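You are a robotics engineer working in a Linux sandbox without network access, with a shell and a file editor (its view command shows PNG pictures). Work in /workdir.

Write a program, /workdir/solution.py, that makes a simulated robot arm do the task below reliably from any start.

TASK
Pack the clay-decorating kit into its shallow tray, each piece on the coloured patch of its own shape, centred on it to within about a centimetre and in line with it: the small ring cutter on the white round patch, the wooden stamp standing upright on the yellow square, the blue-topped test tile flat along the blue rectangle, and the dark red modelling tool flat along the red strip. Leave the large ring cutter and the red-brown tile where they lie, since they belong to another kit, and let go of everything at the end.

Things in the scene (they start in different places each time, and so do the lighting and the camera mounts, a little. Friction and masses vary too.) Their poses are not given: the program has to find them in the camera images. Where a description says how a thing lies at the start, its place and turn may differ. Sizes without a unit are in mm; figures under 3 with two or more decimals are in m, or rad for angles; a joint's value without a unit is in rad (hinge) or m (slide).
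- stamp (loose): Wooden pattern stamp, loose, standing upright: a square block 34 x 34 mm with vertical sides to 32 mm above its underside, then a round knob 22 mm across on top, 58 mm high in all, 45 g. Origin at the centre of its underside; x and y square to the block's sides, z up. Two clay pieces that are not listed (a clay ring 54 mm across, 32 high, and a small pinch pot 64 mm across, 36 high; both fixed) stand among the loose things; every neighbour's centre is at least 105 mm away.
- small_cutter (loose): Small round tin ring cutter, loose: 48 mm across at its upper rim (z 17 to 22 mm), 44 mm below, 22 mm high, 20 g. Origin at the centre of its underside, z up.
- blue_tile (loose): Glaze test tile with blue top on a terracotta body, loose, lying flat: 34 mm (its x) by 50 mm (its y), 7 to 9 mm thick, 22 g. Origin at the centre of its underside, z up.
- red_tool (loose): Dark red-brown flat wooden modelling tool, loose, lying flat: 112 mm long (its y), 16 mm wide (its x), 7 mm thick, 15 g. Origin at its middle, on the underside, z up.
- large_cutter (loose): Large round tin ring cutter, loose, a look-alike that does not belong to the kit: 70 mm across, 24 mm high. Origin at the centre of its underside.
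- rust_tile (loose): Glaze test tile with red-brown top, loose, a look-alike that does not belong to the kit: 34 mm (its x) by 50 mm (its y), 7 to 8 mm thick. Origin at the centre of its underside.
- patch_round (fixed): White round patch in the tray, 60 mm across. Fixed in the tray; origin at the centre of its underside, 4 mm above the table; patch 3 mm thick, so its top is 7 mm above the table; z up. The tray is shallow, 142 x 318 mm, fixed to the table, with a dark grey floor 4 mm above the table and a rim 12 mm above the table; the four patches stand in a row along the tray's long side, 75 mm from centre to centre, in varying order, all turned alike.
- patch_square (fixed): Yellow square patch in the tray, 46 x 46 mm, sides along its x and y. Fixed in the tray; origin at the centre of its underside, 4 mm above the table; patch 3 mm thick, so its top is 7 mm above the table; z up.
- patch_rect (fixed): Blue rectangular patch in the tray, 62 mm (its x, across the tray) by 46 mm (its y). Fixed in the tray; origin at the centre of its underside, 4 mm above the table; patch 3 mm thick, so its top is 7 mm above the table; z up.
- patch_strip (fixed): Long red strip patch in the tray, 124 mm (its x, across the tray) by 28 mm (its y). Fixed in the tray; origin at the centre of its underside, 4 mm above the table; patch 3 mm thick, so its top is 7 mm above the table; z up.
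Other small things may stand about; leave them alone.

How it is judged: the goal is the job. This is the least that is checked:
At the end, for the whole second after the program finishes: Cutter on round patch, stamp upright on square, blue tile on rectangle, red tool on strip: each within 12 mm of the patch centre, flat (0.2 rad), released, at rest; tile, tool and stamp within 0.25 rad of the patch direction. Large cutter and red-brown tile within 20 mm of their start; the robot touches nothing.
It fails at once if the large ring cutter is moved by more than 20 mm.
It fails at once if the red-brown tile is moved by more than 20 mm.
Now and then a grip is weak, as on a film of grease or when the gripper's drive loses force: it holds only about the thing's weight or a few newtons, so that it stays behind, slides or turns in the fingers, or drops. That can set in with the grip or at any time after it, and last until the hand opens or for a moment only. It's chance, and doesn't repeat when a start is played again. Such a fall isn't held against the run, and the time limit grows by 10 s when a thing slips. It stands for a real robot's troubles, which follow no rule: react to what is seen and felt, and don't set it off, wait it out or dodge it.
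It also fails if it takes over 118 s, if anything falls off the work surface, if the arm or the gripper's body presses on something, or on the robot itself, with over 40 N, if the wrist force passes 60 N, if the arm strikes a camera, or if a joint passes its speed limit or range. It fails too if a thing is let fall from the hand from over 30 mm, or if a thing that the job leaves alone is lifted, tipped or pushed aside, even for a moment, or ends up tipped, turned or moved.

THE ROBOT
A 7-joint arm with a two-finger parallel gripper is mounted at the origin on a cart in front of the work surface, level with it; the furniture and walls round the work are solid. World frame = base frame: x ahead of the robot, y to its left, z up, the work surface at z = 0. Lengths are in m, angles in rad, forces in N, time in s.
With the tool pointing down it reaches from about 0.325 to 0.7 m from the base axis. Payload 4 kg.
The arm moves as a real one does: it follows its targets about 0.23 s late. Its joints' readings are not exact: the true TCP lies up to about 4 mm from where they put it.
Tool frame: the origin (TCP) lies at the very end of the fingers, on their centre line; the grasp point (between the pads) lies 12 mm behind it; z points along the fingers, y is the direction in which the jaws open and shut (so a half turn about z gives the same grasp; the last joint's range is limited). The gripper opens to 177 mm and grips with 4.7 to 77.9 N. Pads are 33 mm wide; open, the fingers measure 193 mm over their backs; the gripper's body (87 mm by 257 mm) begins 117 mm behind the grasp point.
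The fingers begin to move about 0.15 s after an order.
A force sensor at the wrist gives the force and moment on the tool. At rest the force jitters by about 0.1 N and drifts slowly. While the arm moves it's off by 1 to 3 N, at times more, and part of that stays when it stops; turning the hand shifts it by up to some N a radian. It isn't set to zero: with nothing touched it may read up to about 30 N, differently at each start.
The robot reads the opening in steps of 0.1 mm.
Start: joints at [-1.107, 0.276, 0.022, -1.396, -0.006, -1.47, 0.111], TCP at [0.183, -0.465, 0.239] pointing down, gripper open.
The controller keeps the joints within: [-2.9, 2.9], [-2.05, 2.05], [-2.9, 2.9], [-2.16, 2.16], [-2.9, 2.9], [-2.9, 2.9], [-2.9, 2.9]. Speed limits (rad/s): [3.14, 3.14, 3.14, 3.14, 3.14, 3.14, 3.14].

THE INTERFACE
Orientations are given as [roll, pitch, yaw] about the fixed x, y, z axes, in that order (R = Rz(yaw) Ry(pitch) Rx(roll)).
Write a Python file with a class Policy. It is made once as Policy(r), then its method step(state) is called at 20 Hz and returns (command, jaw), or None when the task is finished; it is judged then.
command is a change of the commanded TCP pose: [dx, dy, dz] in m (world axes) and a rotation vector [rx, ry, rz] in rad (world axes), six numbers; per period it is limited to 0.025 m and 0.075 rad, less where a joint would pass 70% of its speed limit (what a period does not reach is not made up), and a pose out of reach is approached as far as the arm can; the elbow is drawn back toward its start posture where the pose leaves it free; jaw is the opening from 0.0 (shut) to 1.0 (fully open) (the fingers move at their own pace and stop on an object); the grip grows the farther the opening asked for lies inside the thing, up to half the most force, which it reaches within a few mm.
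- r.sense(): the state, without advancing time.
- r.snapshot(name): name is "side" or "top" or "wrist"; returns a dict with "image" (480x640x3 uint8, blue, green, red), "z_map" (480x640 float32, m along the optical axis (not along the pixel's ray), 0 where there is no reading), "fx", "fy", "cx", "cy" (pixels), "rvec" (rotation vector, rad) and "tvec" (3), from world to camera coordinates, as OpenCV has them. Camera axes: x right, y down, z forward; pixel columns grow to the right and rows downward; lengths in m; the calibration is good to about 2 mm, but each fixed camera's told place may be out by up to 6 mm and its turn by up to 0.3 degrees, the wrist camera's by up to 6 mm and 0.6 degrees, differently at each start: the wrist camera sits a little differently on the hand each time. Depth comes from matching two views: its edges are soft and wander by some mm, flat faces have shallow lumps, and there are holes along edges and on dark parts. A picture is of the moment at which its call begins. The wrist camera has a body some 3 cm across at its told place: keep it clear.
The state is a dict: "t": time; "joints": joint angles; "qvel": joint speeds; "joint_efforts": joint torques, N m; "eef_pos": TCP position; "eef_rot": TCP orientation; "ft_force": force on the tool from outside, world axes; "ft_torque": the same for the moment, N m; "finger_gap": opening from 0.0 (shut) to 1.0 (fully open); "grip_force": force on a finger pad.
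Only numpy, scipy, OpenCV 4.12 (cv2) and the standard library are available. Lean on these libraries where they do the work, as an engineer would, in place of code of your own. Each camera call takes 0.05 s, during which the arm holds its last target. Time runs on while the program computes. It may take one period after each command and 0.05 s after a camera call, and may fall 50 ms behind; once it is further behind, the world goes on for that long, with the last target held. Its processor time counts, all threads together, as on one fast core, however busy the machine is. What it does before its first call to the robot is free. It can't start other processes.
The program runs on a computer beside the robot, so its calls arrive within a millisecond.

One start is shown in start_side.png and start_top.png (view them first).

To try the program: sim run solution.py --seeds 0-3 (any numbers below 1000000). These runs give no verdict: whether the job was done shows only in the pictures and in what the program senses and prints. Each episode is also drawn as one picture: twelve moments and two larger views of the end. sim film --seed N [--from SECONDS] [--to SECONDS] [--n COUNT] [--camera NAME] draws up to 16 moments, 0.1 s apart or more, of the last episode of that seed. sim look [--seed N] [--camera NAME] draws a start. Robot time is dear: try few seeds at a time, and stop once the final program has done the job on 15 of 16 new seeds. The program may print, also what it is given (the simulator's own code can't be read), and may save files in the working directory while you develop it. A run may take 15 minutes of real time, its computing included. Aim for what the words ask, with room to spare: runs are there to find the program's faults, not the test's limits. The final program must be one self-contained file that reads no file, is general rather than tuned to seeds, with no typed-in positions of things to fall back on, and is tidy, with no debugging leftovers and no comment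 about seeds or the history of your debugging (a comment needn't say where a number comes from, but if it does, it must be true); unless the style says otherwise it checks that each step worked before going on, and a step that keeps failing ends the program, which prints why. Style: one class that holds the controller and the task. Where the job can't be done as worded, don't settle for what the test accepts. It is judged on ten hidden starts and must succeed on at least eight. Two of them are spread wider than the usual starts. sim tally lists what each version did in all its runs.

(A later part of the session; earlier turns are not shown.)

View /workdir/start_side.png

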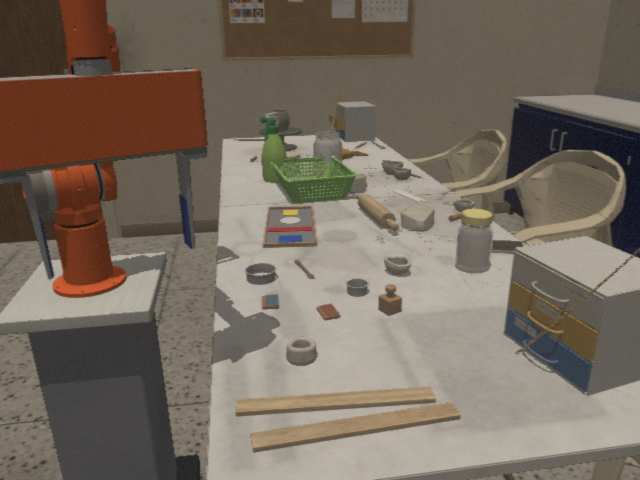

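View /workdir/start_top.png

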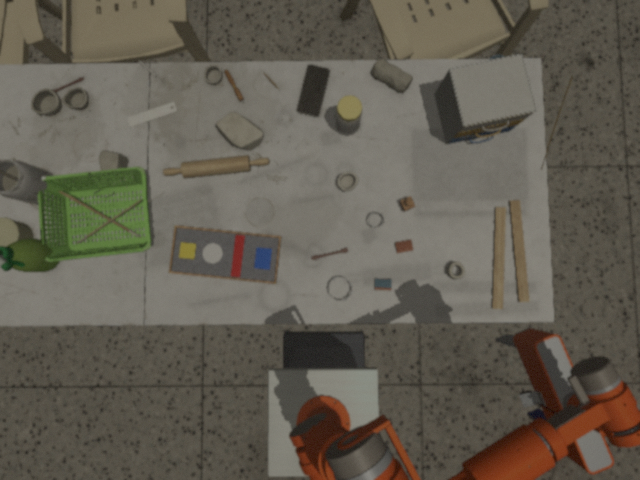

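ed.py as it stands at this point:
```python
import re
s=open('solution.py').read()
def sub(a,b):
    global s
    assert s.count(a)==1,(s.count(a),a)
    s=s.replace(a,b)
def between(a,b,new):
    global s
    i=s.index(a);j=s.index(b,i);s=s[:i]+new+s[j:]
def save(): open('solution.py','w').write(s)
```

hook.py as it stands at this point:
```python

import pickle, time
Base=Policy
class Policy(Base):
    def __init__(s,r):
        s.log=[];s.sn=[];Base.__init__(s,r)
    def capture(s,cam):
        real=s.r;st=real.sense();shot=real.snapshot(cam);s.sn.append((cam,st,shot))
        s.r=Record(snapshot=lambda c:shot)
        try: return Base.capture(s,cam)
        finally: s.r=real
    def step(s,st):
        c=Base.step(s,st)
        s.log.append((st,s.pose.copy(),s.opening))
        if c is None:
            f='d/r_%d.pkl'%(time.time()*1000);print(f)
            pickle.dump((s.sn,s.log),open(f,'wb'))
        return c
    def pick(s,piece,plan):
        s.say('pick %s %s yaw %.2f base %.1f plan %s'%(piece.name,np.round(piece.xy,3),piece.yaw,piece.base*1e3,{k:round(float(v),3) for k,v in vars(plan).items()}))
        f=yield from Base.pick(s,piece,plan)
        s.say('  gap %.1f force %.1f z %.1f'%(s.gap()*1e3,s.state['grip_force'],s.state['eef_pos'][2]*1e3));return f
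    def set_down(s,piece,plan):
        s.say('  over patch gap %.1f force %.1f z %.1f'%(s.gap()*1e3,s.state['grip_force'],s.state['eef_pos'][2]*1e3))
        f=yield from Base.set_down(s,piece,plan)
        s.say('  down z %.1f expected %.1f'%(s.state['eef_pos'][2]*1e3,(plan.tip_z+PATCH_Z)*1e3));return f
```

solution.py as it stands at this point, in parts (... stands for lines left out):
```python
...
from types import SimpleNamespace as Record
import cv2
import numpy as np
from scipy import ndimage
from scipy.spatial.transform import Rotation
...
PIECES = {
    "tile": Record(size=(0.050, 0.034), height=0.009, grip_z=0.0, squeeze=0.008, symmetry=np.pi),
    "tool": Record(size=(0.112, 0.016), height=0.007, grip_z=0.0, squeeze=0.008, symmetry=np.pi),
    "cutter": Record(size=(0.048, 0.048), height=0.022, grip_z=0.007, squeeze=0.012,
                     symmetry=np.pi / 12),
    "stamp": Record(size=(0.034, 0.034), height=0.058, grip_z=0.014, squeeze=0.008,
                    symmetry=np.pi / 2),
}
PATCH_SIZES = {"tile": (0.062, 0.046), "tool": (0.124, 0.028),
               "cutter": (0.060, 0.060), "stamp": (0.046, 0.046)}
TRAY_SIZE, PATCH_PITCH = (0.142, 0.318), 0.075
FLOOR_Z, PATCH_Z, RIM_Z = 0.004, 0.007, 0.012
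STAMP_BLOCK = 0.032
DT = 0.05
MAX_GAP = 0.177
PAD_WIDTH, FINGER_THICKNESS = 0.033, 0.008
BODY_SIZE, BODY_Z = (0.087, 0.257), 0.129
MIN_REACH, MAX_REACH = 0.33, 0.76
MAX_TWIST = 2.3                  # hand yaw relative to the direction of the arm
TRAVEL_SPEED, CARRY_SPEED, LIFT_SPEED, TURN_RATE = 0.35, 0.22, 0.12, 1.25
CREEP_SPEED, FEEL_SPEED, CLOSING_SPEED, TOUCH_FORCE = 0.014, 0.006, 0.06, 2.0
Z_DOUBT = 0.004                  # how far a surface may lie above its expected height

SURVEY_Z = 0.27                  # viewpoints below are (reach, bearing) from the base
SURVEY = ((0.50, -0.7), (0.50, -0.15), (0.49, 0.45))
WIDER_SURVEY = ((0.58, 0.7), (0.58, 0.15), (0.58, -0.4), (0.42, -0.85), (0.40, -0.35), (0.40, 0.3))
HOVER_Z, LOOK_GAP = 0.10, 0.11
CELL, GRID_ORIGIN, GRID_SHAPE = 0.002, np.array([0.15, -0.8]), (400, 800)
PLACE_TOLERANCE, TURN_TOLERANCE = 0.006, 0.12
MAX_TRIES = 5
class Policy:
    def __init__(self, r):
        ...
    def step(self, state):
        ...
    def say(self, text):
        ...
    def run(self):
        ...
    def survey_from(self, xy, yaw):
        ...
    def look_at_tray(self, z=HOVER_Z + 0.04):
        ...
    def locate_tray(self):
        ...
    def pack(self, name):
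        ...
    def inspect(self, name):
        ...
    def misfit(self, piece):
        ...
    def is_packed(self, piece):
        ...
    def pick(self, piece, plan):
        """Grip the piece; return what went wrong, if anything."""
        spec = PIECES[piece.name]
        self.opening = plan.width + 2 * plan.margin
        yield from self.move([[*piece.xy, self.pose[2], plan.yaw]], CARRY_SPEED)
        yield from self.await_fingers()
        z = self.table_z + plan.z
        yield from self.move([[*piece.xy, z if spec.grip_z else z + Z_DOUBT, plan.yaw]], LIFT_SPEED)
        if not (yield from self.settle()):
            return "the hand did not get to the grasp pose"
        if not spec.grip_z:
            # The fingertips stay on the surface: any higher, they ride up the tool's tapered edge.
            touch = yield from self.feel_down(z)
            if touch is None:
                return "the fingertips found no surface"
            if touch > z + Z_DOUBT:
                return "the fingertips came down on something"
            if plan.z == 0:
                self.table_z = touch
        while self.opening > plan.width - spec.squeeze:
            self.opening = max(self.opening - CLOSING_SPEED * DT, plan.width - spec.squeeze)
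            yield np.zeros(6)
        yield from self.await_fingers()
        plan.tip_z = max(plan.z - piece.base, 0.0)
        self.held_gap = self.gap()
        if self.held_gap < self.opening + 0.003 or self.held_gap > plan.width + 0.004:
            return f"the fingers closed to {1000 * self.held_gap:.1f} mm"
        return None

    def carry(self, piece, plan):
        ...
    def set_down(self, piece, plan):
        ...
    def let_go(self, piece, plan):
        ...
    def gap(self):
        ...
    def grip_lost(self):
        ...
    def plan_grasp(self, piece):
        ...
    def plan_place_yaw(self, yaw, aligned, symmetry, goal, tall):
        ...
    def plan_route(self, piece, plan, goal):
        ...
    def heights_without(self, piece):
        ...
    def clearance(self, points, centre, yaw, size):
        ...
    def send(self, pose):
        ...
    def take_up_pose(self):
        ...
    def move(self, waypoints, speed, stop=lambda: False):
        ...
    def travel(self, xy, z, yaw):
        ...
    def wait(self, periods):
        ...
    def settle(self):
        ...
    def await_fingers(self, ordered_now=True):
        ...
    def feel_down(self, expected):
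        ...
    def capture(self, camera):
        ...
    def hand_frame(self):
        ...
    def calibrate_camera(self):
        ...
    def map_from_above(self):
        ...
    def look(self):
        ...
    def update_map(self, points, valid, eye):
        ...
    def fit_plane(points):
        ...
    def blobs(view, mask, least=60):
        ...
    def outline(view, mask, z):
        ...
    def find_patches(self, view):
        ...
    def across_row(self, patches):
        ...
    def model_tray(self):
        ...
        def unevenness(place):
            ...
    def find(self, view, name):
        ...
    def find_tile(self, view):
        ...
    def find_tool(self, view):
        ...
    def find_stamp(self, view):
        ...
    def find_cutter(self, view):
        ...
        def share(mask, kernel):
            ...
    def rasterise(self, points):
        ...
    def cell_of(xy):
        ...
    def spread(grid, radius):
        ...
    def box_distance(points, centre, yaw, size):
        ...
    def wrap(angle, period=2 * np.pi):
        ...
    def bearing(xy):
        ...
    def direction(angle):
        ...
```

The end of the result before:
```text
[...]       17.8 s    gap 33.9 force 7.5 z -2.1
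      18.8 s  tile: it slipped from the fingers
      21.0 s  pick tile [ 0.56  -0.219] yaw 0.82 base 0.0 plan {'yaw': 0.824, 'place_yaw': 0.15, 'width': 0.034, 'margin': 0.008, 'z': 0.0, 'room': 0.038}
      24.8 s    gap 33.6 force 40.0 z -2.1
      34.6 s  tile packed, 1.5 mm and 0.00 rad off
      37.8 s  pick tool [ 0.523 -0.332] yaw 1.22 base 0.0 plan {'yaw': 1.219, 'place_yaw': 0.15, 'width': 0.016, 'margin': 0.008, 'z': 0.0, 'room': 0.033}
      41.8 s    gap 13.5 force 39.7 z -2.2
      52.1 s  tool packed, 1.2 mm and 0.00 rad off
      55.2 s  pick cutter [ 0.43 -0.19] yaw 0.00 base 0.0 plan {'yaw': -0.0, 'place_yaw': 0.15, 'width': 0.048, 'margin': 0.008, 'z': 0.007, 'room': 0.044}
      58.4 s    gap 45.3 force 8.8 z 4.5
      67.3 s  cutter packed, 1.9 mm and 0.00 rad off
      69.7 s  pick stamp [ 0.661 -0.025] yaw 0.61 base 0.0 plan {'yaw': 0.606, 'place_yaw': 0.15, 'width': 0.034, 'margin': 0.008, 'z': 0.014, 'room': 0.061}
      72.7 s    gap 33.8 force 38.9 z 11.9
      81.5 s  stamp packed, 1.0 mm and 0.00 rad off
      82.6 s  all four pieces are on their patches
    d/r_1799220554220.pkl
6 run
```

```bash
cd /workdir; cat > gf.py <<'E'
import pickle,glob,numpy as np
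for f in sorted(glob.glob('d/r_*')):
    sn,log=pickle.load(open(f,'rb'))
    w=[(round(st['t'],1),round(st['grip_force'],1),round(st['finger_gap']*177,1),round(p[2]*1e3)) for i,(st,p,o) in enumerate(log) if i>12 and log[i-8][2]==o and st['finger_gap']*177>o+.004*1e3*0+0 and st['finger_gap']*.177>o+.003 and o<.045 and st['grip_force']<33]
    print(f,[tuple(map(float,x)) for x in w[::4]])
E
python3 gf.py
```

```bash
cd /workdir; sim film --seed 9 --from 57.5 --to 67.5 --n 12 --camera wrist
```

```text
d/r_1799220427182.pkl [(32.5, 0.0, 68.8, 100.0)]
d/r_1799220433393.pkl [(17.9, 30.0, 33.6, 0.0), (18.1, 29.2, 33.6, 17.0), (18.3, 29.7, 33.6, 30.0), (18.5, 29.7, 33.6, 31.0), (18.7, 29.7, 33.6, 31.0), (18.9, 29.7, 33.6, 31.0), (19.1, 29.7, 33.6, 31.0), (19.3, 29.7, 33.6, 31.0), (19.5, 29.7, 33.6, 31.0), (19.7, 29.7, 33.6, 31.0), (19.9, 29.7, 33.6, 31.0), (20.1, 29.7, 33.6, 31.0), (20.3, 29.7, 33.6, 31.0), (20.5, 29.7, 33.6, 31.0), (20.7, 29.7, 33.6, 21.0), (20.9, 29.7, 33.6, 16.0), (21.1, 29.7, 33.6, 16.0), (21.3, 29.7, 33.6, 16.0), (21.5, 29.7, 33.6, 14.0), (21.7, 29.7, 33.6, 12.0), (21.9, 29.7, 33.6, 9.0), (22.1, 29.7, 33.6, 7.0), (22.3, 29.7, 33.6, 6.0), (22.5, 29.7, 33.6, 4.0), (22.7, 30.4, 33.6, 8.0), (22.9, 29.6, 33.6, 8.0), (23.1, 29.1, 33.6, 8.0), (27.8, 0.0, 48.8, 100.0)]
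d/r_1799220434306.pkl [(35.7, 0.0, 68.8, 100.0), (71.0, 14.9, 33.9, 13.0), (71.2, 14.9, 33.9, 30.0), (71.4, 14.9, 33.9, 54.0), (71.6, 14.9, 33.9, 65.0), (71.8, 14.9, 33.9, 65.0), (72.0, 14.9, 33.9, 65.0), (72.2, 14.9, 33.9, 65.0), (72.4, 14.9, 33.9, 65.0), (72.6, 14.9, 33.9, 65.0), (72.8, 14.9, 33.9, 65.0), (73.0, 14.9, 33.9, 65.0), (73.2, 14.9, 33.9, 65.0), (73.4, 14.9, 33.9, 65.0), (73.6, 14.9, 33.9, 65.0), (73.8, 14.9, 33.9, 65.0), (74.0, 14.9, 33.9, 65.0), (74.2, 14.9, 33.9, 65.0), (74.4, 14.9, 33.9, 62.0), (74.6, 14.9, 33.9, 44.0), (74.8, 14.9, 33.9, 39.0), (75.0, 14.9, 33.9, 39.0), (75.2, 14.9, 33.9, 39.0), (75.4, 14.9, 33.9, 36.0), (75.6, 14.9, 33.9, 34.0), (75.8, 14.9, 33.9, 31.0), (76.0, 14.9, 33.9, 28.0), (76.2, 14.9, 33.9, 25.0), (76.4, 14.9, 33.9, 22.0), (76.6, 14.9, 33.9, 20.0), (76.8, 14.9, 33.9, 19.0), (77.0, 14.9, 33.9, 18.0), (77.2, 14.9, 33.9, 22.0)]
d/r_1799220435743.pkl [(29.9, 0.0, 68.8, 100.0)]
d/r_1799220533737.pkl [(30.4, 0.0, 68.8, 100.0)]
d/r_1799220554220.pkl [(17.8, 3.0, 33.9, 0.0), (18.0, 1.9, 33.9, 16.0), (18.2, 0.0, 30.4, 30.0), (38.5, 0.0, 39.1, 100.0), (58.6, 8.8, 45.3, 17.0), (58.8, 8.8, 45.3, 35.0), (59.0, 8.8, 45.3, 37.0), (59.2, 8.8, 45.3, 37.0), (59.4, 8.8, 45.3, 37.0), (59.6, 8.8, 45.3, 37.0), (59.8, 8.8, 45.3, 37.0), (60.0, 8.8, 45.3, 37.0), (60.2, 8.8, 45.3, 37.0), (60.4, 8.8, 45.3, 37.0), (60.6, 8.8, 45.3, 37.0), (60.8, 8.8, 45.3, 37.0), (61.0, 8.8, 45.3, 37.0), (61.2, 8.8, 45.3, 37.0), (61.4, 8.8, 45.3, 37.0), (61.6, 8.8, 45.3, 37.0), (61.8, 8.8, 45.3, 31.0), (62.0, 8.8, 45.3, 29.0), (62.2, 8.8, 45.3, 29.0), (62.4, 8.8, 45.3, 28.0), (62.6, 8.8, 45.3, 25.0), (62.8, 8.8, 45.3, 23.0), (63.0, 8.8, 45.3, 20.0), (63.2, 8.8, 45.3, 17.0), (63.4, 8.8, 45.3, 14.0), (63.6, 8.8, 45.3, 13.0), (63.8, 8.8, 45.3, 11.0), (64.0, 8.8, 45.3, 10.0), (64.2, 8.8, 45.3, 9.0), (64.4, 8.8, 45.3, 8.0)]
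```

```text
picture: /workdir/pics/part_0_9.png
```

```bash
cd /workdir; cat > e4.py <<'E'
from ed import *
sub("""{1000 * self.held_gap:.1f} mm"
""","""{1000 * self.held_gap:.1f} mm"
        if self.state["grip_force"] < FIRM_GRIP:
            return f"the grip is only {self.state['grip_force']:.1f} N"
""")
sub("CREEP_SPEED, FEEL_SPEED, CLOSING_SPEED, TOUCH_FORCE = 0.014, 0.006, 0.06, 2.0","CREEP_SPEED, FEEL_SPEED, CLOSING_SPEED = 0.014, 0.006, 0.06\nTOUCH_FORCE, FIRM_GRIP = 2.0, 8.0")
save()
E
python3 e4.py
cat > inj.py <<'E'

Base2=Policy
class Policy(Base2):
    def __init__(s,r):
        Base2.__init__(s,r);g=np.random.default_rng();s.drop={n:float(g.choice(DS)) for n in WHO(g)};s.cur=None;s.n=0;print(s.drop)
    def carry(s,piece,plan):
        s.cur=piece.name
        f=yield from Base2.carry(s,piece,plan)
        s.cur=None;return f
    def step(s,st):
        c=Base2.step(s,st)
        if c and s.cur in s.drop and s.state['eef_pos'][2]>.025 and np.linalg.norm(st['eef_pos'][:2]-s.patches[s.cur])<s.drop[s.cur]+.04:
            del s.drop[s.cur];s.n=4;s.j=(s.held_gap+.005)/MAX_GAP;s.say('INJECT')
        if c and s.n:
            s.n-=1;return c[0],s.j
        return c
E
(cat solution.py hook.py; echo "DS=[.25,.15,.1,.07,.05,.03]; WHO=lambda g:['stamp',str(g.choice(['tile','tool','cutter']))]"; cat inj.py) > devi.py; rm d/r_*; sim run devi.py --seeds 10-15 | grep -v -e 'over patch' -e 'down z' -e '   gap' | cut -c1-190
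```

```text
seed 10: stopped at 103.83 s: the program stopped with an error, or used up its computing time (103.83 s, 1.88 s of it while the program computed)
  peaks (forces smoothed over 0.04 s; joint_speed as a share of its limit): {'wrist_N': 12.23, 'joint_speed': 0.43}
  printed:
    Traceback (most recent call last):
      File "/workdir/devi.py", line 773, in step
        c=Base2.step(s,st)
      File "/workdir/devi.py", line 752, in step
        pickle.dump((s.sn,s.log),open(f,'wb'))
        ~~~~~~~~~~~^^^^^^^^^^^^^^^^^^^^^^^^^^^
    OSError: [Errno 27] File too large
    {'stamp': 0.03, 'tile': 0.1}
      13.9 s  pick tile [ 0.559 -0.386] yaw 2.64 base 0.0 plan {'yaw': -0.503, 'place_yaw': -0.161, 'width': 0.034, 'margin': 0.008, 'z': 0.0, 'room': 1.0}
      20.7 s  INJECT
      22.4 s  tile: it slipped from the fingers
      24.5 s  searching for the tile
      28.8 s  pick tile [ 0.527 -0.045] yaw 2.91 base 0.0 plan {'yaw': 1.337, 'place_yaw': 1.41, 'width': 0.05, 'margin': 0.008, 'z': 0.0, 'room': 0.006}
      39.8 s  tile packed, 1.2 mm and 0.00 rad off
      42.9 s  pick tool [ 0.456 -0.125] yaw 2.94 base 0.0 plan {'yaw': -0.205, 'place_yaw': -0.161, 'width': 0.016, 'margin': 0.008, 'z': 0.0, 'room': 0.044}
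      56.3 s  tool packed, 2.1 mm and 0.00 rad off
      58.2 s  pick cutter [ 0.641 -0.086] yaw 0.00 base 0.0 plan {'yaw': -0.262, 'place_yaw': -0.161, 'width': 0.048, 'margin': 0.008, 'z': 0.007, 'room': 0.024}
      69.1 s  cutter packed, 1.5 mm and 0.00 rad off
      71.0 s  pick stamp [ 0.564 -0.112] yaw 3.10 base 0.0 plan {'yaw': -0.041, 'place_yaw': -0.161, 'width': 0.034, 'margin': 0.008, 'z': 0.014, 'room': 1.0}
      76.2 s  INJECT
      76.9 s  stamp: it slipped from the fingers
      79.0 s  searching for the stamp
      81.0 s  searching for the stamp
      84.2 s  searching for the stamp
      86.7 s  searching for the stamp
      89.2 s  searching for the stamp
      91.4 s  searching for the stamp
      94.0 s  searching for the stamp
      96.6 s  searching for the stamp
      99.1 s  searching for the stamp
     101.3 s  searching for the stamp
     103.8 s  giving up: the stamp is nowhere to be seen lying the right way up
    d/r_1799220743855.pkl
seed 11: ran (97.29 s, 1.59 s of it while the program computed)
  peaks (forces smoothed over 0.04 s; joint_speed as a share of its limit): {'wrist_N': 17.64, 'joint_speed': 0.59}
  printed:
    {'stamp': 0.05, 'tool': 0.07}
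      13.4 s  pick tile [ 0.493 -0.185] yaw 0.94 base 0.0 plan {'yaw': 0.942, 'place_yaw': -0.228, 'width': 0.034, 'margin': 0.008, 'z': 0.0, 'room': 0.039}
      27.3 s  tile packed, 1.1 mm and 0.00 rad off
      30.1 s  pick tool [ 0.413 -0.14 ] yaw 1.57 base 0.0 plan {'yaw': -1.569, 'place_yaw': -0.228, 'width': 0.016, 'margin': 0.008, 'z': 0.0, 'room': 1.0}
      37.0 s  INJECT
      38.6 s  tool: it slipped from the fingers
      42.0 s  pick tool [0.548 0.194] yaw 2.79 base 9.0 plan {'yaw': -0.35, 'place_yaw': -0.228, 'width': 0.016, 'margin': 0.008, 'z': 0.007, 'room': 1.0}
      52.5 s  tool packed, 1.0 mm and 0.01 rad off
      56.2 s  pick cutter [ 0.409 -0.439] yaw 0.00 base 0.0 plan {'yaw': -0.262, 'place_yaw': -0.228, 'width': 0.048, 'margin': 0.008, 'z': 0.007, 'room': 0.018}
      69.0 s  cutter packed, 2.1 mm and 0.00 rad off
      71.8 s  pick stamp [ 0.594 -0.21 ] yaw 2.22 base 0.0 plan {'yaw': -0.926, 'place_yaw': -0.228, 'width': 0.034, 'margin': 0.008, 'z': 0.014, 'room': 0.04}
      76.6 s  INJECT
      78.1 s  stamp: it slipped from the fingers
      80.2 s  pick stamp [ 0.554 -0.007] yaw 0.60 base 5.6 plan {'yaw': 0.601, 'place_yaw': -0.228, 'width': 0.034, 'margin': 0.008, 'z': 0.02, 'room': 0.018}
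      94.2 s  stamp packed, 0.9 mm and 0.02 rad off
      95.7 s  all four pieces are on their patches
    d/r_1799220739610.pkl
seed 12: ran (107.97 s, 2.37 s of it while the program computed)
  peaks (forces smoothed over 0.04 s; joint_speed as a share of its limit): {'wrist_N': 16.32, 'joint_speed': 0.4}
  printed:
    {'stamp': 0.07, 'cutter': 0.07}
      14.1 s  pick tile [ 0.505 -0.165] yaw 1.38 base 0.0 plan {'yaw': -0.186, 'place_yaw': 1.419, 'width': 0.05, 'margin': 0.008, 'z': 0.0, 'room': 0.039}
      30.7 s  tile packed, 1.9 mm and 0.00 rad off
      33.9 s  pick tool [ 0.598 -0.184] yaw -2.59 base 0.0 plan {'yaw': 0.553, 'place_yaw': -0.152, 'width': 0.016, 'margin': 0.008, 'z': 0.0, 'room': 0.04}
      47.0 s  tool packed, 0.6 mm and 0.00 rad off
      49.9 s  pick cutter [ 0.606 -0.318] yaw 0.00 base 0.0 plan {'yaw': 0.785, 'place_yaw': 0.633, 'width': 0.048, 'margin': 0.008, 'z': 0.007, 'room': 1.0}
      56.5 s  INJECT
      57.6 s  cutter: it slipped from the fingers
      61.9 s  pick cutter [0.523 0.203] yaw 0.00 base 4.1 plan {'yaw': 1.309, 'place_yaw': 1.157, 'width': 0.048, 'margin': 0.008, 'z': 0.011, 'room': 0.014}
      72.2 s  cutter packed, 0.4 mm and 0.00 rad off
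      74.8 s  pick stamp [0.629 0.034] yaw 0.15 base 0.0 plan {'yaw': 0.149, 'place_yaw': -0.152, 'width': 0.034, 'margin': 0.008, 'z': 0.014, 'room': 0.023}
      79.3 s  INJECT
      80.3 s  stamp: it slipped from the fingers
      82.3 s  searching for the stamp
      83.8 s  searching for the stamp
      86.7 s  searching for the stamp
      89.2 s  searching for the stamp
      91.7 s  searching for the stamp
      93.9 s  searching for the stamp
      96.5 s  searching for the stamp
      99.1 s  searching for the stamp
     101.7 s  searching for the stamp
     103.9 s  searching for the stamp
     106.4 s  giving up: the stamp is nowhere to be seen lying the right way up
    d/r_1799220748000.pkl
seed 13: stopped at 113.92 s: the program stopped with an error, or used up its computing time (113.92 s, 2.22 s of it while the program computed)
  peaks (forces smoothed over 0.04 s; joint_speed as a share of its limit): {'wrist_N': 11.71, 'joint_speed': 0.38}
  printed:
    Traceback (most recent call last):
      File "/workdir/devi.py", line 773, in step
        c=Base2.step(s,st)
      File "/workdir/devi.py", line 752, in step
        pickle.dump((s.sn,s.log),open(f,'wb'))
        ~~~~~~~~~~~^^^^^^^^^^^^^^^^^^^^^^^^^^^
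    OSError: [Errno 27] File too large
    {'stamp': 0.15, 'cutter': 0.15}
      14.0 s  pick tile [ 0.673 -0.086] yaw 2.38 base 0.0 plan {'yaw': -0.757, 'place_yaw': -0.109, 'width': 0.034, 'margin': 0.008, 'z': 0.0, 'room': 1.0}
      27.6 s  tile packed, 2.1 mm and 0.00 rad off
      31.2 s  pick tool [ 0.39  -0.374] yaw 1.58 base 0.0 plan {'yaw': -1.564, 'place_yaw': -0.109, 'width': 0.016, 'margin': 0.008, 'z': 0.0, 'room': 0.071}
      47.7 s  tool packed, 2.9 mm and 0.01 rad off
      50.9 s  pick cutter [ 0.458 -0.154] yaw 0.00 base 0.0 plan {'yaw': -0.262, 'place_yaw': -0.109, 'width': 0.048, 'margin': 0.008, 'z': 0.007, 'room': 0.036}
      55.5 s  INJECT
      56.8 s  cutter: it slipped from the fingers
      58.8 s  searching for the cutter
      62.0 s  pick cutter [ 0.5   -0.024] yaw 0.00 base 0.0 plan {'yaw': -0.0, 'place_yaw': 0.153, 'width': 0.048, 'margin': 0.008, 'z': 0.007, 'room': 0.036}
      72.0 s  cutter packed, 0.8 mm and 0.00 rad off
      74.8 s  pick stamp [ 0.579 -0.249] yaw 2.92 base 0.0 plan {'yaw': -0.223, 'place_yaw': -0.109, 'width': 0.034, 'margin': 0.008, 'z': 0.014, 'room': 0.032}
      77.7 s  stamp: the grip is only 4.4 N
      79.9 s  pick stamp [ 0.58 -0.25] yaw 2.92 base 0.0 plan {'yaw': -0.222, 'place_yaw': -0.109, 'width': 0.034, 'margin': 0.008, 'z': 0.014, 'room': 0.03}
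      85.4 s  INJECT
      87.1 s  stamp: it slipped from the fingers
      89.1 s  searching for the stamp
      91.1 s  searching for the stamp
      94.2 s  searching for the stamp
      96.7 s  searching for the stamp
      99.3 s  searching for the stamp
     101.5 s  searching for the stamp
     104.1 s  searching for the stamp
     106.6 s  searching for the stamp
     109.1 s  searching for the stamp
     111.4 s  searching for the stamp
     113.9 s  giving up: the stamp is nowhere to be seen lying the right way up
    d/r_1799220763213.pkl
seed 14: ran (34.21 s, 0.66 s of it while the program computed)
  peaks (forces smoothed over 0.04 s; joint_speed as a share of its limit): {'wrist_N': 9.57, 'joint_speed': 0.44}
  printed:
    {'stamp': 0.25, 'cutter': 0.03}
      14.6 s  pick tile [ 0.445 -0.43 ] yaw 3.02 base 0.0 plan {'yaw': -0.122, 'place_yaw': 0.192, 'width': 0.034, 'margin': 0.008, 'z': 0.0, 'room': 0.026}
      28.1 s  tile packed, 2.4 mm and 0.00 rad off
      32.9 s  giving up: the hand cannot get to [ 0.712 -0.08   0.1   -0.431]
    d/r_1799220781764.pkl
seed 15: ran (112.72 s, 1.62 s of it while the program computed)
  peaks (forces smoothed over 0.04 s; joint_speed as a share of its limit): {'wrist_N': 12.44, 'joint_speed': 0.48}
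  printed:
    {'stamp': 0.03, 'tile': 0.07}
      14.7 s  pick tile [ 0.343 -0.283] yaw 0.72 base 0.0 plan {'yaw': 0.716, 'place_yaw': -0.219, 'width': 0.034, 'margin': 0.008, 'z': 0.0, 'room': 1.0}
      18.8 s  tile: the grip is only 7.2 N
      21.1 s  pick tile [ 0.342 -0.283] yaw 0.72 base 0.0 plan {'yaw': 0.715, 'place_yaw': -0.219, 'width': 0.034, 'margin': 0.008, 'z': 0.0, 'room': 1.0}
      28.8 s  INJECT
      29.7 s  tile: it slipped from the fingers
      33.0 s  pick tile [0.479 0.29 ] yaw 2.96 base 8.9 plan {'yaw': -0.178, 'place_yaw': -0.219, 'width': 0.034, 'margin': 0.008, 'z': 0.012, 'room': 1.0}
      44.9 s  tile packed, 2.0 mm and 0.00 rad off
      48.8 s  pick tool [ 0.404 -0.426] yaw -2.96 base 0.0 plan {'yaw': 0.181, 'place_yaw': -0.219, 'width': 0.016, 'margin': 0.008, 'z': 0.0, 'room': 0.044}
      64.6 s  tool packed, 1.1 mm and 0.00 rad off
      68.7 s  pick cutter [ 0.541 -0.416] yaw 0.00 base 0.0 plan {'yaw': -0.262, 'place_yaw': -0.219, 'width': 0.048, 'margin': 0.008, 'z': 0.007, 'room': 1.0}
      82.2 s  cutter packed, 0.9 mm and 0.00 rad off
      85.3 s  pick stamp [ 0.488 -0.23 ] yaw 2.32 base 0.0 plan {'yaw': -0.821, 'place_yaw': -0.219, 'width': 0.034, 'margin': 0.008, 'z': 0.014, 'room': 1.0}
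      91.0 s  INJECT
      92.5 s  stamp: it slipped from the fingers
      97.1 s  pick stamp [0.516 0.183] yaw 1.79 base 4.5 plan {'yaw': -1.348, 'place_yaw': -0.219, 'width': 0.034, 'margin': 0.008, 'z': 0.018, 'room': 0.008}
     109.8 s  stamp packed, 1.7 mm and 0.00 rad off
     111.2 s  all four pieces are on their patches
    d/r_1799220897107.pkl
seed 10 drawn, picture: /workdir/pics/film_30_10.png
seed 11 drawn, picture: /workdir/pics/film_30_11.png
seed 12 drawn, picture: /workdir/pics/film_30_12.png
seed 13 drawn, picture: /workdir/pics/film_30_13.png
seed 14 drawn, picture: /workdir/pics/film_30_14.png
seed 15 drawn, picture: /workdir/pics/film_30_15.png
6 run
```

```bash
cd /workdir; sim film --seed 12 --from 79.2 --to 81.6 --n 12 --camera wrist; sim film --seed 13 --from 85.3 --to 87.7 --n 12 --camera side;  sim film --seed 10 --from 76.1 --to 78.5 --n 12 --camera wrist; python3 - <<'E'
import pickle,numpy as np
sn,log=pickle.load(open('d/r_1799220781764.pkl','rb'))
for st,p,o in log[-75::2]: print('%.2f'%st['t'],np.round(p,4),np.round((st['eef_pos']-p[:3])*1e3,1),np.round(st['eef_rot'][2]-p[3],3),np.round(st['joints'],2),np.round(st['ft_force'],1))
E
```

View /workdir/pics/film_30_13.png

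```text
picture: /workdir/pics/part_1_12.png
picture: /workdir/pics/part_2_13.png
picture: /workdir/pics/part_3_10.png
29.21 [ 0.7112 -0.0797  0.1    -0.4294] [-50.2  16.5   3.6] 0.141 [-0.01  0.71 -0.01 -1.07  0.   -1.35  0.27] [ 6.2  1.9 -0.8]
29.31 [ 0.7117 -0.0799  0.1    -0.4306] [-25.4   8.1   2.8] 0.068 [-0.03  0.78  0.01 -0.96 -0.01 -1.4   0.34] [ 6.   2.  -2.5]
29.41 [ 0.7117 -0.0799  0.1    -0.4306] [-11.1   1.6   2.1] 0.024 [-0.04  0.82  0.02 -0.88 -0.01 -1.44  0.38] [ 5.5  3.1 -2.9]
29.51 [ 0.7117 -0.0799  0.1    -0.4306] [-4.4 -0.3  1.9] 0.004 [-0.05  0.84  0.03 -0.84 -0.02 -1.46  0.4 ] [ 4.5  3.  -2.1]
29.61 [ 0.7117 -0.0799  0.1    -0.4306] [-1.7 -0.7  1.7] -0.001 [-0.05  0.85  0.03 -0.83 -0.03 -1.46  0.41] [ 4.1  2.9 -2.1]
29.71 [ 0.7117 -0.0799  0.1    -0.4306] [-0.6 -0.4  1.2] -0.002 [-0.05  0.85  0.04 -0.82 -0.03 -1.47  0.41] [ 4.1  3.4 -2.3]
29.81 [ 0.7117 -0.0799  0.1    -0.4306] [-0.2 -0.1  0.8] -0.002 [-0.06  0.85  0.05 -0.82 -0.03 -1.47  0.41] [ 4.   3.4 -2.3]
29.91 [ 0.7117 -0.0799  0.1    -0.4306] [-0.  -0.   0.5] -0.001 [-0.06  0.85  0.05 -0.82 -0.04 -1.47  0.41] [ 4.   2.9 -2.2]
30.01 [ 0.7117 -0.0799  0.1    -0.4306] [0.3 0.  0.3] -0.001 [-0.06  0.85  0.06 -0.82 -0.04 -1.47  0.41] [ 3.8  3.2 -2.4]
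30.11 [ 0.7117 -0.0799  0.1    -0.4306] [ 0.6 -0.   0.2] -0.001 [-0.06  0.85  0.06 -0.82 -0.05 -1.47  0.41] [ 3.8  3.1 -2.2]
30.21 [ 0.7117 -0.0799  0.1    -0.4306] [ 0.9 -0.   0. ] -0.001 [-0.06  0.85  0.06 -0.82 -0.05 -1.47  0.42] [ 3.9  3.1 -2.1]
30.31 [ 0.7117 -0.0799  0.1    -0.4306] [ 1.  -0.1 -0.3] -0.001 [-0.06  0.85  0.07 -0.82 -0.05 -1.47  0.42] [ 3.7  3.1 -2. ]
30.41 [ 0.7117 -0.0799  0.1    -0.4306] [ 0.4 -0.  -1.2] -0.0 [-0.07  0.85  0.07 -0.82 -0.05 -1.47  0.42] [ 3.7  3.  -1.9]
30.51 [ 0.7117 -0.0799  0.1    -0.4306] [-0.1  0.  -2. ] -0.0 [-0.07  0.85  0.08 -0.83 -0.06 -1.47  0.42] [ 4.1  3.  -2. ]
30.61 [ 0.7114 -0.0798  0.0981 -0.4308] [-0.1  0.  -0.2] 0.0 [-0.07  0.85  0.08 -0.83 -0.06 -1.47  0.42] [ 4.2  2.9 -2.2]
30.71 [ 0.7115 -0.0799  0.0992 -0.4307] [-0.9  0.  -0.5] -0.0 [-0.07  0.85  0.08 -0.83 -0.06 -1.47  0.42] [ 4.4  2.7 -2.1]
30.81 [ 0.7116 -0.0799  0.0999 -0.4306] [-0.8  0.  -0.3] -0.0 [-0.07  0.84  0.09 -0.83 -0.06 -1.47  0.42] [ 4.2  2.9 -2.4]
30.91 [ 0.7117 -0.0799  0.1    -0.4306] [-0.4  0.   0.7] 0.0 [-0.07  0.84  0.09 -0.83 -0.07 -1.47  0.42] [ 4.1  3.2 -2.1]
31.01 [ 0.7117 -0.0799  0.1    -0.4306] [ 0.  -0.   1.4] 0.0 [-0.07  0.84  0.09 -0.83 -0.07 -1.47  0.42] [ 4.   3.3 -1.8]
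31.11 [ 0.7117 -0.0799  0.1    -0.4306] [ 0.3 -0.   1.9] 0.0 [-0.08  0.84  0.1  -0.83 -0.07 -1.47  0.43] [ 3.8  3.1 -2. ]
31.21 [ 0.7117 -0.0799  0.1    -0.4306] [ 0.6 -0.   2.2] 0.0 [-0.08  0.84  0.1  -0.83 -0.07 -1.47  0.43] [ 3.9  3.2 -2.1]
31.31 [ 0.7117 -0.0799  0.1    -0.4306] [ 0.7 -0.   2.3] 0.0 [-0.08  0.84  0.1  -0.83 -0.08 -1.47  0.43] [ 4.1  3.1 -2.3]
31.41 [ 0.7117 -0.0799  0.1    -0.4306] [ 0.6 -0.   2.2] 0.0 [-0.08  0.84  0.1  -0.83 -0.08 -1.47  0.43] [ 4.   3.1 -2.3]
31.51 [ 0.7117 -0.0799  0.1    -0.4306] [ 0.6 -0.   2.3] 0.0 [-0.08  0.84  0.11 -0.83 -0.08 -1.47  0.43] [ 4.1  3.  -2.1]
31.61 [ 0.7117 -0.0799  0.1    -0.4306] [ 0.6 -0.   2.3] 0.0 [-0.08  0.84  0.11 -0.84 -0.08 -1.47  0.43] [ 4.1  3.1 -2.2]
31.71 [ 0.7117 -0.0799  0.1    -0.4306] [ 0.5 -0.   2.3] 0.0 [-0.08  0.84  0.11 -0.84 -0.08 -1.47  0.43] [ 4.2  3.1 -2.1]
31.81 [ 0.7117 -0.0799  0.1    -0.4306] [ 0.5 -0.   2.3] 0.0 [-0.08  0.84  0.11 -0.84 -0.08 -1.47  0.43] [ 4.   3.2 -2.3]
31.91 [ 0.7117 -0.0799  0.1    -0.4306] [ 0.5 -0.   2.3] 0.0 [-0.08  0.84  0.11 -0.84 -0.09 -1.47  0.43] [ 4.1  3.1 -2.2]
32.01 [ 0.7121 -0.0799  0.1019 -0.4305] [ 0.1 -0.   0.4] 0.0 [-0.08  0.84  0.12 -0.84 -0.09 -1.47  0.43] [ 4.1  3.1 -2.2]
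32.11 [ 0.7118 -0.0799  0.1008 -0.4305] [0.  0.  1.4] 0.0 [-0.09  0.84  0.12 -0.84 -0.09 -1.47  0.43] [ 4.2  3.  -2.2]
32.21 [ 0.7117 -0.0799  0.1001 -0.4306] [-0.5  0.1  2.1] 0.0 [-0.09  0.84  0.12 -0.84 -0.09 -1.47  0.43] [ 4.   3.  -2.2]
32.31 [ 0.7117 -0.0799  0.1    -0.4306] [-0.5  0.   2.1] 0.0 [-0.09  0.84  0.12 -0.84 -0.09 -1.47  0.44] [ 4.1  3.1 -2.2]
32.41 [ 0.7117 -0.0799  0.1    -0.4306] [-0.3 -0.   2.1] 0.0 [-0.09  0.84  0.13 -0.84 -0.09 -1.47  0.44] [ 3.9  3.1 -2.2]
32.51 [ 0.7117 -0.0799  0.1    -0.4306] [-0.2 -0.1  2. ] -0.0 [-0.09  0.84  0.13 -0.84 -0.09 -1.47  0.44] [ 3.9  3.2 -2.3]
32.61 [ 0.7115 -0.0799  0.1017 -0.4307] [ 0.2 -0.   0.3] -0.0 [-0.09  0.84  0.13 -0.84 -0.1  -1.47  0.44] [ 4.1  3.  -2.3]
32.71 [ 0.7116 -0.0799  0.1008 -0.4306] [ 0.5 -0.1  1.2] -0.0 [-0.09  0.84  0.13 -0.84 -0.1  -1.47  0.44] [ 4.1  3.1 -2.2]
32.81 [ 0.7117 -0.0799  0.1001 -0.4306] [ 0.3 -0.1  1.5] -0.0 [-0.09  0.84  0.13 -0.84 -0.1  -1.47  0.44] [ 3.9  2.9 -2.5]
32.91 [ 0.7117 -0.0799  0.1    -0.4306] [ 0.3 -0.   0.7] -0.0 [-0.09  0.84  0.13 -0.84 -0.1  -1.47  0.44] [ 4.3  3.  -2.2]
```

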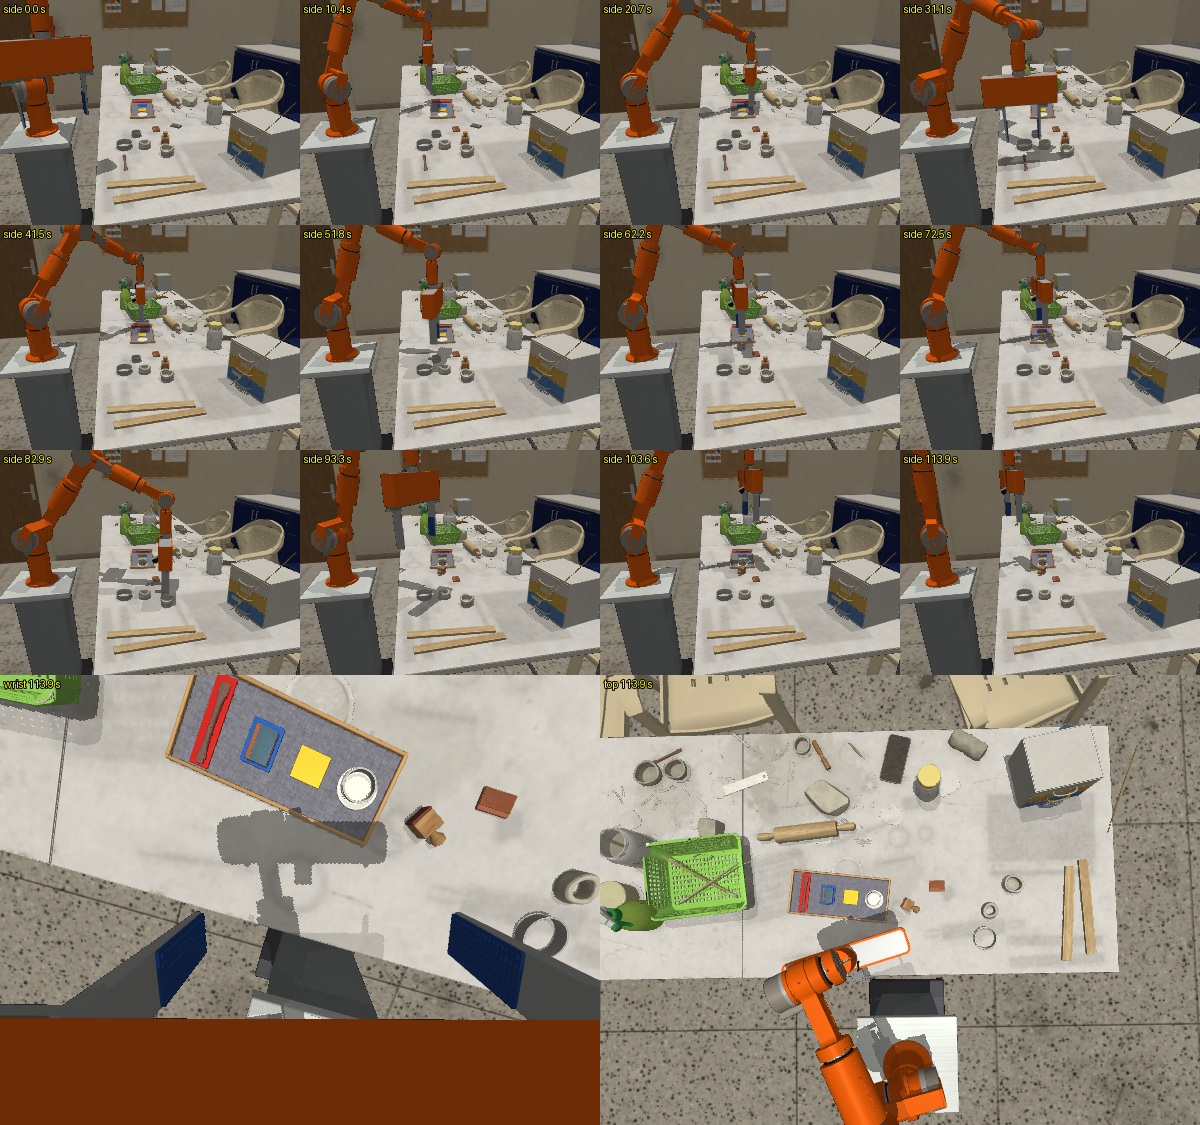

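View /workdir/pics/part_1_12.png

```bash
cd /workdir; cat > fk.py <<'E'
import pickle,glob,numpy as np
from scipy.spatial.transform import Rotation as Ro
def fk(q,d,sg):
    R=np.eye(3);p=np.zeros(3);P=[]
    for i,(ax,l) in enumerate(zip('zyzyzyz',[d[0],0,d[1],0,d[2],0,d[3]])):
        R=R@Ro.from_euler(ax,sg[i]*q[i]).as_matrix();p=p+R[:,2]*l;P.append(p)
    return p,R,P
if __name__=='__main__':
    from scipy.optimize import least_squares
    sn,log=pickle.load(open('d/r_1799220739610.pkl','rb'));L=[s for s,_,_ in log[::40]]
    for sg in([1,1,1,-1,1,-1,1],[1,1,1,-1,1,1,1],[1,1,1,-1,-1,-1,1],[1,1,-1,-1,1,-1,1]):
        r=least_squares(lambda d:np.concatenate([fk(s['joints'],d,sg)[0]-s['eef_pos'] for s in L]),[.36,.42,.4,.4]);print(sg,r.x,np.abs(r.fun).max())
    print(np.round(fk(L[5]['joints'],r.x,[1,1,1,-1,1,-1,1])[1].T@Ro.from_euler('xyz',L[5]['eef_rot']).as_matrix(),2))
E
python3 fk.py; ls -la d/r_*
```

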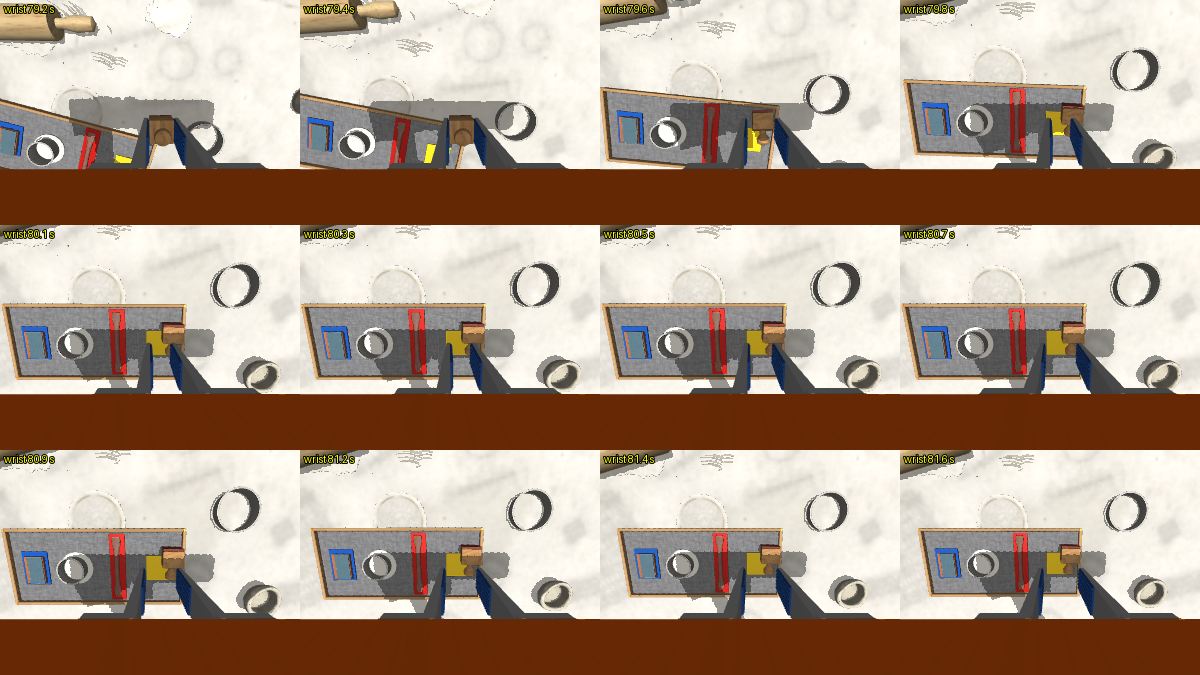

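```text
[1, 1, 1, -1, 1, -1, 1] [0.46779459 0.47728738 0.36213653 0.65400114] 0.05589886696109929
[1, 1, 1, -1, 1, 1, 1] [-0.18512486  0.49469997  0.37060855 -0.02116532] 0.05702833279363087
[1, 1, 1, -1, -1, -1, 1] [-0.36044167  0.44730899  0.37830282 -0.20777119] 0.08441776062334591
[1, 1, -1, -1, 1, -1, 1] [-0.83966199  0.4892435   0.35122459 -0.64070225] 0.15607313336518436
[[-1. -0. -0.]
 [ 0. -1.  0.]
 [-0.  0.  1.]]
-rw-r--r-- 1 agent agent 48443062 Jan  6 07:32 d/r_1799220739610.pkl
-rw-r--r-- 1 agent agent 67108864 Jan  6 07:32 d/r_1799220743855.pkl
-rw-r--r-- 1 agent agent 65766189 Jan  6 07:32 d/r_1799220748000.pkl
-rw-r--r-- 1 agent agent 67108864 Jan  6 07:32 d/r_1799220763213.pkl
-rw-r--r-- 1 agent agent 21892570 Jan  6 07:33 d/r_1799220781764.pkl
-rw-r--r-- 1 agent agent 52928444 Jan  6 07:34 d/r_1799220897107.pkl
```

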